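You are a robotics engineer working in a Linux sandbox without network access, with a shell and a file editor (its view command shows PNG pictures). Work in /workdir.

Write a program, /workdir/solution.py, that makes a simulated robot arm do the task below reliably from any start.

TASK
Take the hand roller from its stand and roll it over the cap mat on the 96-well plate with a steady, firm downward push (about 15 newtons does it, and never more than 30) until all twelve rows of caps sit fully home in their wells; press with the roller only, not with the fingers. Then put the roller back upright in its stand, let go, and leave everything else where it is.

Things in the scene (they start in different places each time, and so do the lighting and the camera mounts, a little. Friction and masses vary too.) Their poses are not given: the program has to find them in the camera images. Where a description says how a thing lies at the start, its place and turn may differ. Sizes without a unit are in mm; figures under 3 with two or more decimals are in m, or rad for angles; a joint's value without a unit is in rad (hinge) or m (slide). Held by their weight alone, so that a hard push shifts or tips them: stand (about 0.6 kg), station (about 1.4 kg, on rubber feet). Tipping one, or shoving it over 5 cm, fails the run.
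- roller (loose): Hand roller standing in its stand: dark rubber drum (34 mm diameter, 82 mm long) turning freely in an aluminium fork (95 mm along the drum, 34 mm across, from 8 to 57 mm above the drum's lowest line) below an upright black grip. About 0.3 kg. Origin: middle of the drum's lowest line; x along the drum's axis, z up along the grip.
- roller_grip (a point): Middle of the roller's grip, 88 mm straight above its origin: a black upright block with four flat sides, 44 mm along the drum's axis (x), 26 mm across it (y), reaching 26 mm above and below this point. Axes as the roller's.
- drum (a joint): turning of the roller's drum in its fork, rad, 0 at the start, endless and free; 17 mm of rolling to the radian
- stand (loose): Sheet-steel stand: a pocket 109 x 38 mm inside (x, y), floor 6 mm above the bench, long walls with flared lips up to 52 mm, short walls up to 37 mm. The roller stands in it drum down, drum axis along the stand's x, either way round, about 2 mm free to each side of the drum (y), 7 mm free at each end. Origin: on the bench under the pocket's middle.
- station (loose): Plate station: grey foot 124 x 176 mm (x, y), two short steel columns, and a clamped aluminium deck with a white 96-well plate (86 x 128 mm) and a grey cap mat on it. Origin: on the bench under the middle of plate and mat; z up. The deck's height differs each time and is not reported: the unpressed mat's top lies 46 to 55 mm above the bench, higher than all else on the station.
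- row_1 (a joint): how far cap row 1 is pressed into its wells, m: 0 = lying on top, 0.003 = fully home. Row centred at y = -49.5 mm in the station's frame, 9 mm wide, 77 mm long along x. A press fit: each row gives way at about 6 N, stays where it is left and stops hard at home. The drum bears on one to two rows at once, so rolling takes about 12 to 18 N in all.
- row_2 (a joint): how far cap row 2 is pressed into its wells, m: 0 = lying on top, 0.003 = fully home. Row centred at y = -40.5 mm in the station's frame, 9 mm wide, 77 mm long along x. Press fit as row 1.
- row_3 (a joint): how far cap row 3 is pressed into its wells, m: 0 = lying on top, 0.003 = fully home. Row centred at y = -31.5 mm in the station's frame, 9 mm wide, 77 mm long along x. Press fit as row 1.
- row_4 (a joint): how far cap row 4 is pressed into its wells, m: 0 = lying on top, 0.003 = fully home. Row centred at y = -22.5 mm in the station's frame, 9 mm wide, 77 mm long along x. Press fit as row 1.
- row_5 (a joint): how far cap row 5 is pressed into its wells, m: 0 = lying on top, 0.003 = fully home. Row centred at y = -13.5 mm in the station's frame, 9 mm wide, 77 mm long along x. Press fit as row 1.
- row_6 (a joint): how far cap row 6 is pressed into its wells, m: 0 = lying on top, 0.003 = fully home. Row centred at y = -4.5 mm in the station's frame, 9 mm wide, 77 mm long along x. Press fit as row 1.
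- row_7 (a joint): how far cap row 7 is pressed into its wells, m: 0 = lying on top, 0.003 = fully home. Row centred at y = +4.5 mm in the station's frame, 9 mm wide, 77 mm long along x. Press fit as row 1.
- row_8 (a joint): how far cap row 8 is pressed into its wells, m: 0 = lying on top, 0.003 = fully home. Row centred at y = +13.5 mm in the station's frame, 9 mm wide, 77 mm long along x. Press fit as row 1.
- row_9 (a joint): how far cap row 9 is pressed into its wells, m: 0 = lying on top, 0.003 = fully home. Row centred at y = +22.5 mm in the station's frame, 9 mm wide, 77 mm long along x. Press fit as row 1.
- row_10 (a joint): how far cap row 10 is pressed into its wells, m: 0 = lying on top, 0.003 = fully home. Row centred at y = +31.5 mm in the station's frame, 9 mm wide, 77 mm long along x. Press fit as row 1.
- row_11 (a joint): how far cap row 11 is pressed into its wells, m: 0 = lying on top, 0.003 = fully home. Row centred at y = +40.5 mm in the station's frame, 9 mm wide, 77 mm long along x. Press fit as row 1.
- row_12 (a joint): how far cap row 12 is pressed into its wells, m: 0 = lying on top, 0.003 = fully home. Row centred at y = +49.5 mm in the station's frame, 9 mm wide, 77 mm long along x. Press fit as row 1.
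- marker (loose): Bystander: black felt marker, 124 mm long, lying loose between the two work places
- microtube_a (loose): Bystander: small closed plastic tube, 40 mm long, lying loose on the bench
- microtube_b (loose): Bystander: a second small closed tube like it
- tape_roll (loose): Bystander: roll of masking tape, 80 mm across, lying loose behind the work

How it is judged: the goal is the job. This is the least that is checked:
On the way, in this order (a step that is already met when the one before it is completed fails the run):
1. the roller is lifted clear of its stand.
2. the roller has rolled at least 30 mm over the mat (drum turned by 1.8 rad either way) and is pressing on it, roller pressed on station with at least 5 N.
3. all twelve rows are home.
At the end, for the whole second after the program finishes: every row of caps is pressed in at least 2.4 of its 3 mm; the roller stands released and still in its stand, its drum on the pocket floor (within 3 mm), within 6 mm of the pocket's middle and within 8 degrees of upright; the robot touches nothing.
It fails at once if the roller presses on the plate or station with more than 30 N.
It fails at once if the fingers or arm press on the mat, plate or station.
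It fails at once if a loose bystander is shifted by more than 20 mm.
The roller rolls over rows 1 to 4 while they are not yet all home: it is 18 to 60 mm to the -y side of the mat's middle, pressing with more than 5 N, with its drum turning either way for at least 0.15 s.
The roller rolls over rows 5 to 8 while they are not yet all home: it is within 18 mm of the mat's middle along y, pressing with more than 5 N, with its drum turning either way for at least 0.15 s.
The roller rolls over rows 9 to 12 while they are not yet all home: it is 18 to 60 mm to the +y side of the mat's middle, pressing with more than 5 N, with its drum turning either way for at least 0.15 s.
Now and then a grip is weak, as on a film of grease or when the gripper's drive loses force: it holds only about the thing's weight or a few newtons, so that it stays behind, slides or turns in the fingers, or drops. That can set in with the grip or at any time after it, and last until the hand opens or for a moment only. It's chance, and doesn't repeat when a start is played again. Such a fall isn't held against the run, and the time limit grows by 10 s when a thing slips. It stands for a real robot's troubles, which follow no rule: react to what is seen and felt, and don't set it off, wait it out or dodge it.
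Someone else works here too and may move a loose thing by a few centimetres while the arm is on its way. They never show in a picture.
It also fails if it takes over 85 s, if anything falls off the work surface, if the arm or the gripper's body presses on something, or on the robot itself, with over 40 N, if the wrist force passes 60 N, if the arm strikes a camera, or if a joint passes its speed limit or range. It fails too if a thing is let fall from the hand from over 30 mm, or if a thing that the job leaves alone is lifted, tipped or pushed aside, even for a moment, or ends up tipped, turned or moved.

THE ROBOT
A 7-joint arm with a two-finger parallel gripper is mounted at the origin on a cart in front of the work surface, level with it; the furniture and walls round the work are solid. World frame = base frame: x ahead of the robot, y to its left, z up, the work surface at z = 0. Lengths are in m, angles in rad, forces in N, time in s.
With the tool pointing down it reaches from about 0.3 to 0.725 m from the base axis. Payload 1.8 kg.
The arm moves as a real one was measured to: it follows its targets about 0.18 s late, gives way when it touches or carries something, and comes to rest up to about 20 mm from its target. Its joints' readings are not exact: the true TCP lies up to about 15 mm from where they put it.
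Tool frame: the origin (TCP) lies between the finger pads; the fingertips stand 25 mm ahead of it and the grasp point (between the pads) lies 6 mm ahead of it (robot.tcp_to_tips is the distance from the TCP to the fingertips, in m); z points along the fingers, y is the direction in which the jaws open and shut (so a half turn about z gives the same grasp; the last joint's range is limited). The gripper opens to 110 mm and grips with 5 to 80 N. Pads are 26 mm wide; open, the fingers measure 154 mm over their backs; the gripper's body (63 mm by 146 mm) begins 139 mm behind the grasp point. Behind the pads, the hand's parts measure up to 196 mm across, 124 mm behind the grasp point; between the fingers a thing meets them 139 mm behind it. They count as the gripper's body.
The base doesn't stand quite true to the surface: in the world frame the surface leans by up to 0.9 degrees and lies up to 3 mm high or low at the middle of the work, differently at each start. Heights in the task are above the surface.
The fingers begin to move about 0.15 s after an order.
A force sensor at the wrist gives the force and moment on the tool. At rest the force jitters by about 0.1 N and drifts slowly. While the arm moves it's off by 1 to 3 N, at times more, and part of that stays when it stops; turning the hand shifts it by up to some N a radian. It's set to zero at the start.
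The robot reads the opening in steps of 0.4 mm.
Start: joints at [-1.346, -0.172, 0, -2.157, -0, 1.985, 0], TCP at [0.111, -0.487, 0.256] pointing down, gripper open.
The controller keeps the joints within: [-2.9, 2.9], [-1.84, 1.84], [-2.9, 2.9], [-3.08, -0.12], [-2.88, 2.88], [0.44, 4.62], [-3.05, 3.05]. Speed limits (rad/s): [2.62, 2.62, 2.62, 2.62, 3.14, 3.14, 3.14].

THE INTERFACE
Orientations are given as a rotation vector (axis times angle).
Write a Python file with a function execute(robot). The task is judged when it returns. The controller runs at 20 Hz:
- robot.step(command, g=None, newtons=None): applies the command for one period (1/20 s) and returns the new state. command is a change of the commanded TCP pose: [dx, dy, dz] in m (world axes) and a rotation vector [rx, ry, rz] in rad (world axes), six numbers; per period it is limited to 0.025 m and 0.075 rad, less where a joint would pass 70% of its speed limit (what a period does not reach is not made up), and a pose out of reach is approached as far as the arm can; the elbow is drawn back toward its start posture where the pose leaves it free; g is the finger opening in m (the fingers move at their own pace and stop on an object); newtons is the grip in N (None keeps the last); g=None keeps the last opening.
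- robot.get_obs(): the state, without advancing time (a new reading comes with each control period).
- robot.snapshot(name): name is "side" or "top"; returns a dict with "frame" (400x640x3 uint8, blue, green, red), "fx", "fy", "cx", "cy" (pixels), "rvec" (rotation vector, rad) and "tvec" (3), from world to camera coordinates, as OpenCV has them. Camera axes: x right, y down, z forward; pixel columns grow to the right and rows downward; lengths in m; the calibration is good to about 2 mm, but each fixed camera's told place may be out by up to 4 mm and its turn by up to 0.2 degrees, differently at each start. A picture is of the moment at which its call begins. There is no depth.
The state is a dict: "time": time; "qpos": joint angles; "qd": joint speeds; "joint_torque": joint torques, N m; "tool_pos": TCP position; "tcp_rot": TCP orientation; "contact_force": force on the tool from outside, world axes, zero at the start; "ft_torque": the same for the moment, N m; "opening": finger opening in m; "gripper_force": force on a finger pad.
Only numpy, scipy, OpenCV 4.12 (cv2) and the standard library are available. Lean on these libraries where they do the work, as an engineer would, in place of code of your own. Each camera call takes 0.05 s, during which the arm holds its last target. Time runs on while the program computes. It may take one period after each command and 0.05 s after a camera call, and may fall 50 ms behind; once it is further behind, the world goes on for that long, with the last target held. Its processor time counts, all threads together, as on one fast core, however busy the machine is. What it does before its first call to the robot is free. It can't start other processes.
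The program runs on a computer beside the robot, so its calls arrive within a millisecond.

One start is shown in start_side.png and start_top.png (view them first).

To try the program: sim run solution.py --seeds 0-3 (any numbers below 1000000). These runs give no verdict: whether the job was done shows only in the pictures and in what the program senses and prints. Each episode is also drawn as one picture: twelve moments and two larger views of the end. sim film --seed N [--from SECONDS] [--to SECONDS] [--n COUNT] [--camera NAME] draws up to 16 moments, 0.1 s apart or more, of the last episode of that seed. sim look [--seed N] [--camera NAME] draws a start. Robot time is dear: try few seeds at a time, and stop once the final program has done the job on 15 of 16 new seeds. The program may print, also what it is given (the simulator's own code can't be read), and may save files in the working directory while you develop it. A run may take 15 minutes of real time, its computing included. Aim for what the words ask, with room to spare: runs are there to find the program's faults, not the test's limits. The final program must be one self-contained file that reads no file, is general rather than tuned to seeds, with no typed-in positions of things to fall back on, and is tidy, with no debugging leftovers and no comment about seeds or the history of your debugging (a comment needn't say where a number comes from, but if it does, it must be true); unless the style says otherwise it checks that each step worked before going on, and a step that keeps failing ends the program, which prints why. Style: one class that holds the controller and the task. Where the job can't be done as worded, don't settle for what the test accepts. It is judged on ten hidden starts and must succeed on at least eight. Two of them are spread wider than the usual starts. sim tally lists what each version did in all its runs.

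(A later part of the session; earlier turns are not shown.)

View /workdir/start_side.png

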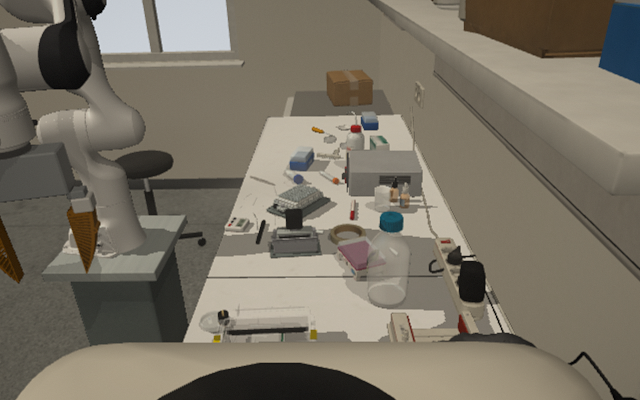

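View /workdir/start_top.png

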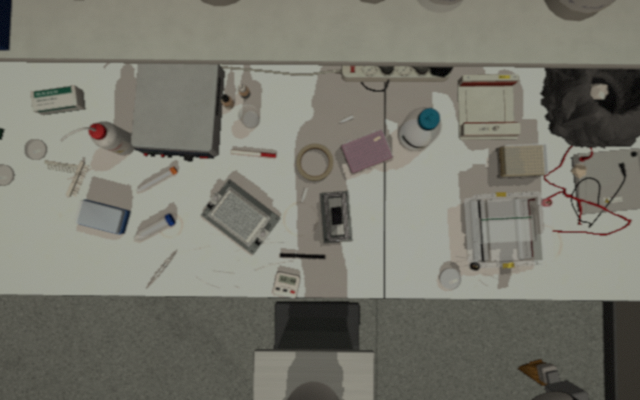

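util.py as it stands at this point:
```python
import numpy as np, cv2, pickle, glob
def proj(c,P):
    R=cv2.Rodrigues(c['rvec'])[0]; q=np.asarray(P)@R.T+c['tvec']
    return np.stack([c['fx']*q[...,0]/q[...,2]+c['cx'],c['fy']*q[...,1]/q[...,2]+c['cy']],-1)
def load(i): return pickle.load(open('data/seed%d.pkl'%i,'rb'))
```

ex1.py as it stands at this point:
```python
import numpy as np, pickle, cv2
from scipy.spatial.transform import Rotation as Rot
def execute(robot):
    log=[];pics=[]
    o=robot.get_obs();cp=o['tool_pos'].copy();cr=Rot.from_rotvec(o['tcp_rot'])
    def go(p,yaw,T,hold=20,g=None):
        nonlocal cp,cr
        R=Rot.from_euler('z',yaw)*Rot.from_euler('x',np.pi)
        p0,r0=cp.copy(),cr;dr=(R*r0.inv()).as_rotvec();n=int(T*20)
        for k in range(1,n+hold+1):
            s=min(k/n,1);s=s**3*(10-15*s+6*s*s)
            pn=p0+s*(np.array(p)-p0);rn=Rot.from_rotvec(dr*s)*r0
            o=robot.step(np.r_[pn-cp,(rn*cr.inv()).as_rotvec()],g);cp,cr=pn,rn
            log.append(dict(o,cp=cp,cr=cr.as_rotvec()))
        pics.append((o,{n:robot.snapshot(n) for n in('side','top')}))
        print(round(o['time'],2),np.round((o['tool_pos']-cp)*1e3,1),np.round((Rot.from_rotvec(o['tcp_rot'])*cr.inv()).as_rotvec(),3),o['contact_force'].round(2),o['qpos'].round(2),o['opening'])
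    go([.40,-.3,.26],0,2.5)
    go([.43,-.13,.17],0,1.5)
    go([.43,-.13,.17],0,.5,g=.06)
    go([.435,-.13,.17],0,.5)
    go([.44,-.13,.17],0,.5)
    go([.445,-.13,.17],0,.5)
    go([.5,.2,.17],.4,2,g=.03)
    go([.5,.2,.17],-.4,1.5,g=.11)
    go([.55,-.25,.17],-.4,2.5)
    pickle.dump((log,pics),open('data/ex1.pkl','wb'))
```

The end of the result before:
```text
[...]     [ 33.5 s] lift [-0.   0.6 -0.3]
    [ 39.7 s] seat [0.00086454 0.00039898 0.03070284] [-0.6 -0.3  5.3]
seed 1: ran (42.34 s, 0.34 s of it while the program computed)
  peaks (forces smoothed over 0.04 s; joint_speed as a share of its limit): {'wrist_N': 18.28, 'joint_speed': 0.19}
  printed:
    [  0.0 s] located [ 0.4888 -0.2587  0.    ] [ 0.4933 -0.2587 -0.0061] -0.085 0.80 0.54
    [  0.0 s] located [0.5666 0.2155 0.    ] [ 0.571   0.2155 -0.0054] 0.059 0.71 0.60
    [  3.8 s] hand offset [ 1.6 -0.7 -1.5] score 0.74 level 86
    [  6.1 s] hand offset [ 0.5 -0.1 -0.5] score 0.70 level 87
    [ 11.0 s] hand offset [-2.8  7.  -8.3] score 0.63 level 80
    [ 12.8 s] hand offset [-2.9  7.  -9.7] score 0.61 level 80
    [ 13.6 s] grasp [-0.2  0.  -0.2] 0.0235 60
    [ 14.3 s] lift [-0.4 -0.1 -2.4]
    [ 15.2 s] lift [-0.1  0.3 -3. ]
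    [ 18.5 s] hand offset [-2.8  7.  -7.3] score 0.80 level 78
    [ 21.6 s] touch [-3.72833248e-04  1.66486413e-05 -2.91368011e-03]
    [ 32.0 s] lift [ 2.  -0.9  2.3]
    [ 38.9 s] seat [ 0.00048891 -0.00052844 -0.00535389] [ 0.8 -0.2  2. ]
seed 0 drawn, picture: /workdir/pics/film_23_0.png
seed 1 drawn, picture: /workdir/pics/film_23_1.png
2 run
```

```bash
cd /workdir; python3 -c "import matplotlib; print(matplotlib.__version__)"; cat > pl.py <<'E'
import sys
from util import *
def plot(series,t,w=1800,h=200):
    im=np.full((h,w,3),255,np.uint8);lo=min(s.min() for s in series.values());hi=max(s.max() for s in series.values())+1e-9
    X=((t-t[0])/(t[-1]-t[0])*(w-1))
    for k in range(int(t[0])+1,int(t[-1])+1):
        x=int((k-t[0])/(t[-1]-t[0])*w);cv2.line(im,(x,0),(x,h),(230,230,230));cv2.putText(im,str(k),(x,h-3),0,.35,(0,0,0))
    for v in np.linspace(lo,hi,5):
        y=int(h-10-(v-lo)/(hi-lo)*(h-20));cv2.line(im,(0,y),(w,y),(220,220,220));cv2.putText(im,'%.1f'%v,(0,y+4),0,.4,(0,0,0))
    for i,(n,s) in enumerate(series.items()):
        c=[(0,0,255),(0,160,0),(255,0,0),(0,0,0)][i]
        cv2.polylines(im,[np.c_[X,h-10-(s-lo)/(hi-lo)*(h-20)].astype(np.int32)],False,c,1,cv2.LINE_AA);cv2.putText(im,n,(60+100*i,14),0,.5,c)
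    return im
log,pics=pickle.load(open('data/run%s.pkl'%sys.argv[1],'rb'))
if len(sys.argv)>2: log=[l for l in log if float(sys.argv[2])<=l['time']<=float(sys.argv[3])]
g=lambda k:np.array([l[k] for l in log]);t=g('time');xyz=lambda n,a:{n+c:a[:,i] for i,c in enumerate('xyz')}
ims=[plot(xyz('F',g('contact_force')),t),plot(xyz('M',g('ft_torque')*10),t),plot(xyz('err',np.clip((g('ref')-g('tool_pos'))*1e3,-10,10)),t),plot(xyz('trim',g('trim')*1e3),t),plot({'z':g('tool_pos')[:,2]*1e3},t),plot({'open':g('opening')*1e3,'gf':g('gripper_force'),'g':g('g')*1e3},t)]
cv2.imwrite('pics/p.png',np.vstack(ims))
E
cat > sh.py <<'E'
import sys
from util import *
ims=[]
for s in sys.argv[1].split(','):
  log,pics=pickle.load(open('data/run%s.pkl'%s,'rb'))
  for n,o,c,fn,st,off in pics:
    if n!='side' or o['time']<1: continue
    if len(sys.argv)>2 and not float(sys.argv[2])<=o['time']<=float(sys.argv[3]): continue
    u,v=proj(c,o['tool_pos']-[0,0,.05]).astype(int)
    im=cv2.resize(cv2.getRectSubPix(c['frame'],(90,100),(float(u)-.5,float(v)-.5)),None,fx=3,fy=3,interpolation=cv2.INTER_CUBIC)
    cv2.putText(im,'%s %.1f %s'%(s,o['time'],fn),(2,14),0,.5,(0,0,255));ims.append(im)
ims+=[ims[0]*0]*(-len(ims)%7)
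cv2.imwrite('pics/s.png',np.vstack([np.hstack(ims[k:k+7]) for k in range(0,len(ims),7)]))
E
python3 sh.py 0,1; python3 pl.py 0
```

View /workdir/pics/s.png

View /workdir/pics/p.png

```text
Traceback (most recent call last):
  File "<string>", line 1, in <module>
    import matplotlib; print(matplotlib.__version__)
    ^^^^^^^^^^^^^^^^^
ModuleNotFoundError: No module named 'matplotlib'
```

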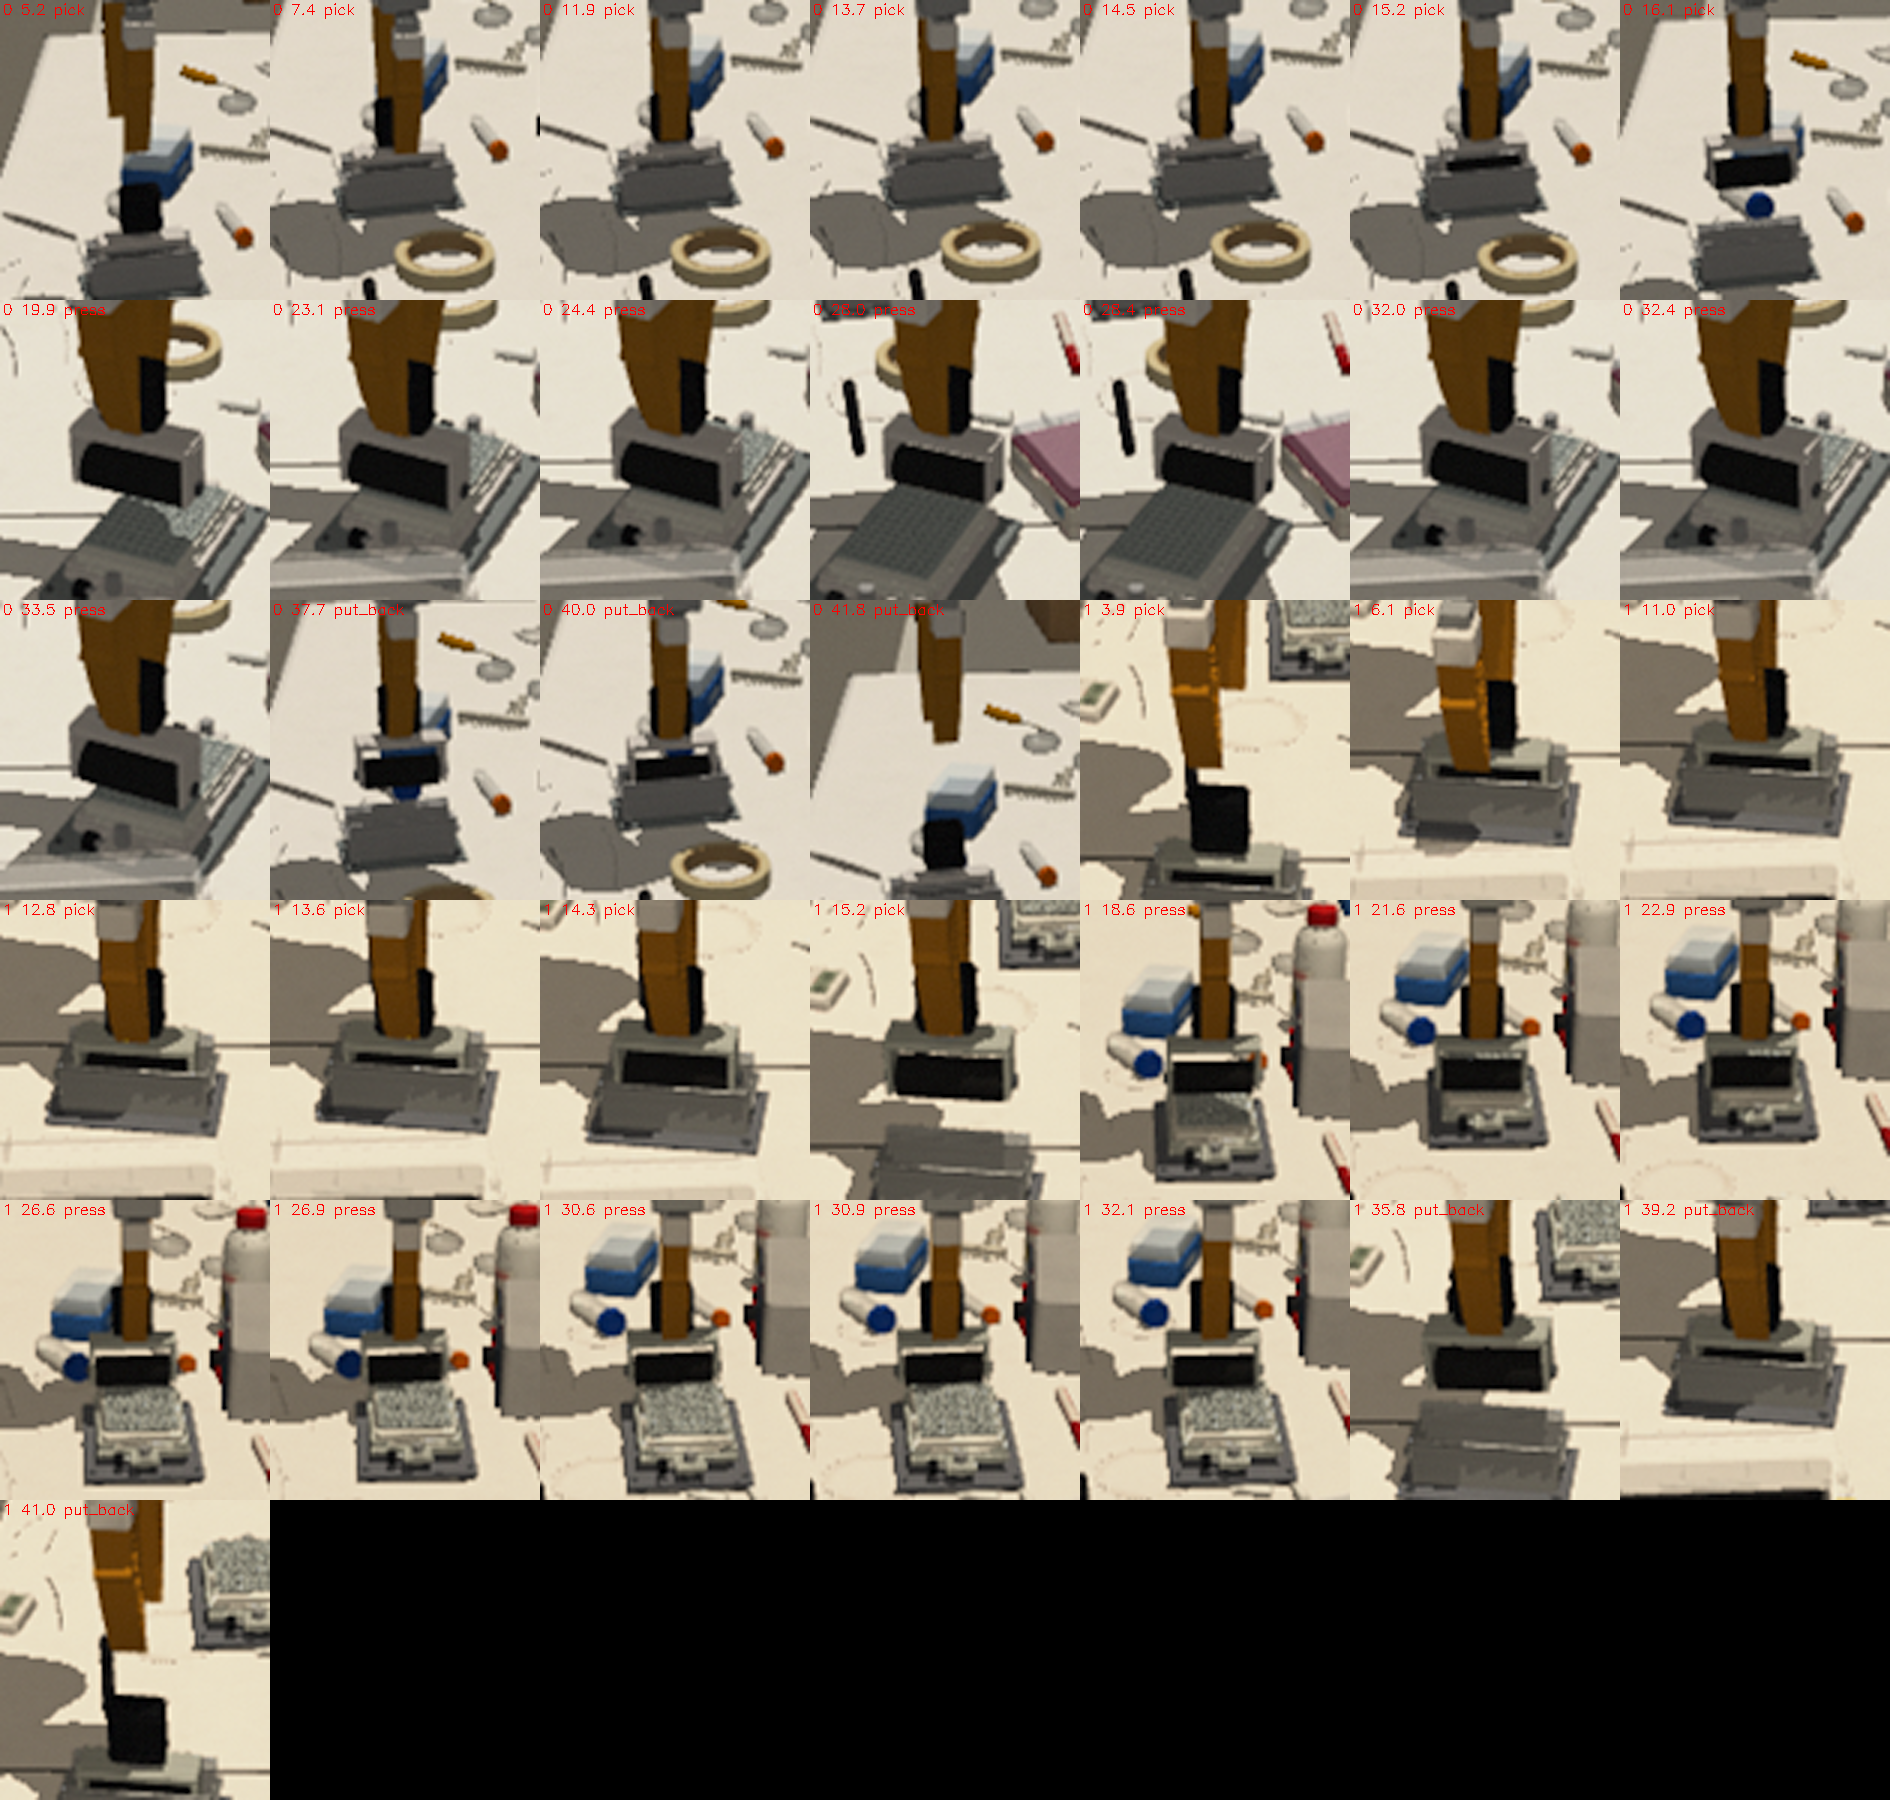

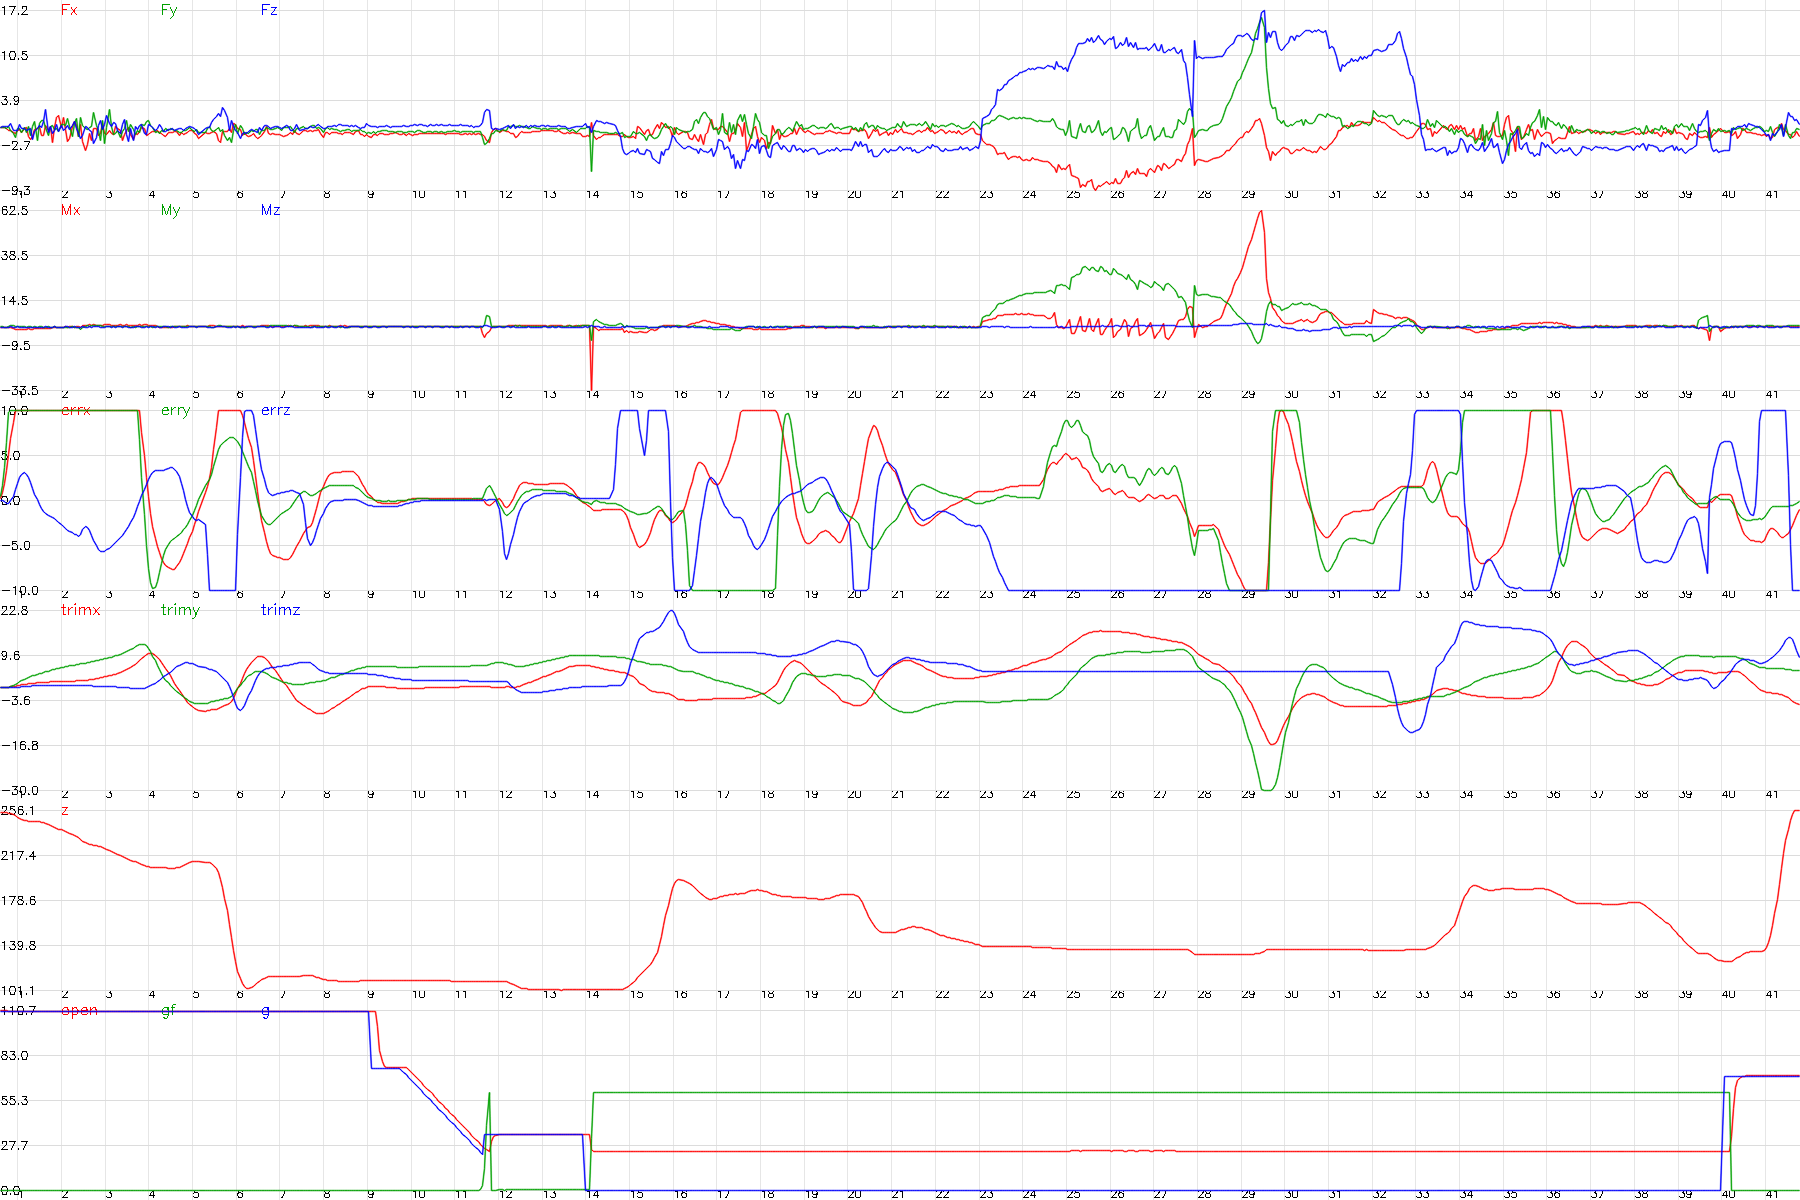

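```bash
cd /workdir; python3 pl.py 1 ; cp pics/p.png pics/p1.png; cat > idn.py <<'E'
from util import *
from scipy.spatial.transform import Rotation as Rot
A=[0,0,0,.0825,-.0825,0,.088];D=[.333,0,.316,0,.384,0,0];AL=np.array([0,-1,1,1,-1,1,1])*np.pi/2
def fk(q,L=0):
    T=np.eye(4);Z=[];P=[]
    for a,d,al,t in zip(A,D,AL,q):
        ca,sa,c,s=np.cos(al),np.sin(al),np.cos(t),np.sin(t)
        T=T@np.array([[c,-s,0,a],[s*ca,c*ca,-sa,-d*sa],[s*sa,c*sa,ca,d*ca],[0,0,0,1]]);Z.append(T[:3,2]);P.append(T[:3,3])
    p=T[:3,3]+L*T[:3,2];Z=np.array(Z)
    return p,T[:3,:3],np.vstack([np.cross(Z,p-np.array(P)).T,Z.T])
if __name__=='__main__':
  log,_=pickle.load(open('data/ex1.pkl','rb'))
  for l in log[::100]:
    p,R,J=fk(l['qpos']);print(R.T@(l['tool_pos']-p),Rot.from_matrix(R.T@Rot.from_rotvec(l['tcp_rot']).as_matrix()).as_rotvec())
  src=open('pl.py').read().split('log,pics=')[0];exec(src)
  g=lambda k:np.array([l[k] for l in log]);t=g('time');xyz=lambda n,a:{n+c:a[:,i] for i,c in enumerate('xyz')}
  e=g('cp')-g('tool_pos');v=np.gradient(g('cp'),axis=0)*20
  er=(Rot.from_rotvec(g('cr'))*Rot.from_rotvec(g('tcp_rot')).inv()).as_rotvec()
  cv2.imwrite('pics/p.png',np.vstack([plot(xyz('v',v*1e3),t),plot(xyz('e',e*1e3),t,h=300),plot(xyz('e-.15v',(e-.15*v)*1e3),t,h=300),plot(xyz('er',np.clip(er*1e3,-50,50)),t,h=300)]))
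E
python3 idn.py
```

View /workdir/pics/p1.png

View /workdir/pics/p.png

```text
[-1.84904752e-17 -7.13061010e-16  3.23300000e-01] [ 1.54166784e-15  6.57674302e-17 -1.12530867e-16]
[ 2.63726821e-16 -8.10142533e-16  3.23300000e-01] [ 1.25912542e-15  6.13674993e-16 -2.05583619e-16]
[ 2.88876861e-16 -8.15162020e-16  3.23300000e-01] [ 1.53858592e-15  6.37457761e-16 -2.27239319e-16]
[ 6.01762041e-17 -7.19688965e-16  3.23300000e-01] [ 1.67226277e-15  9.06677552e-17 -6.71036078e-18]
[-5.27912304e-17 -6.18484989e-16  3.23300000e-01] [ 1.71949514e-15 -1.28380685e-16  1.47650832e-16]
```

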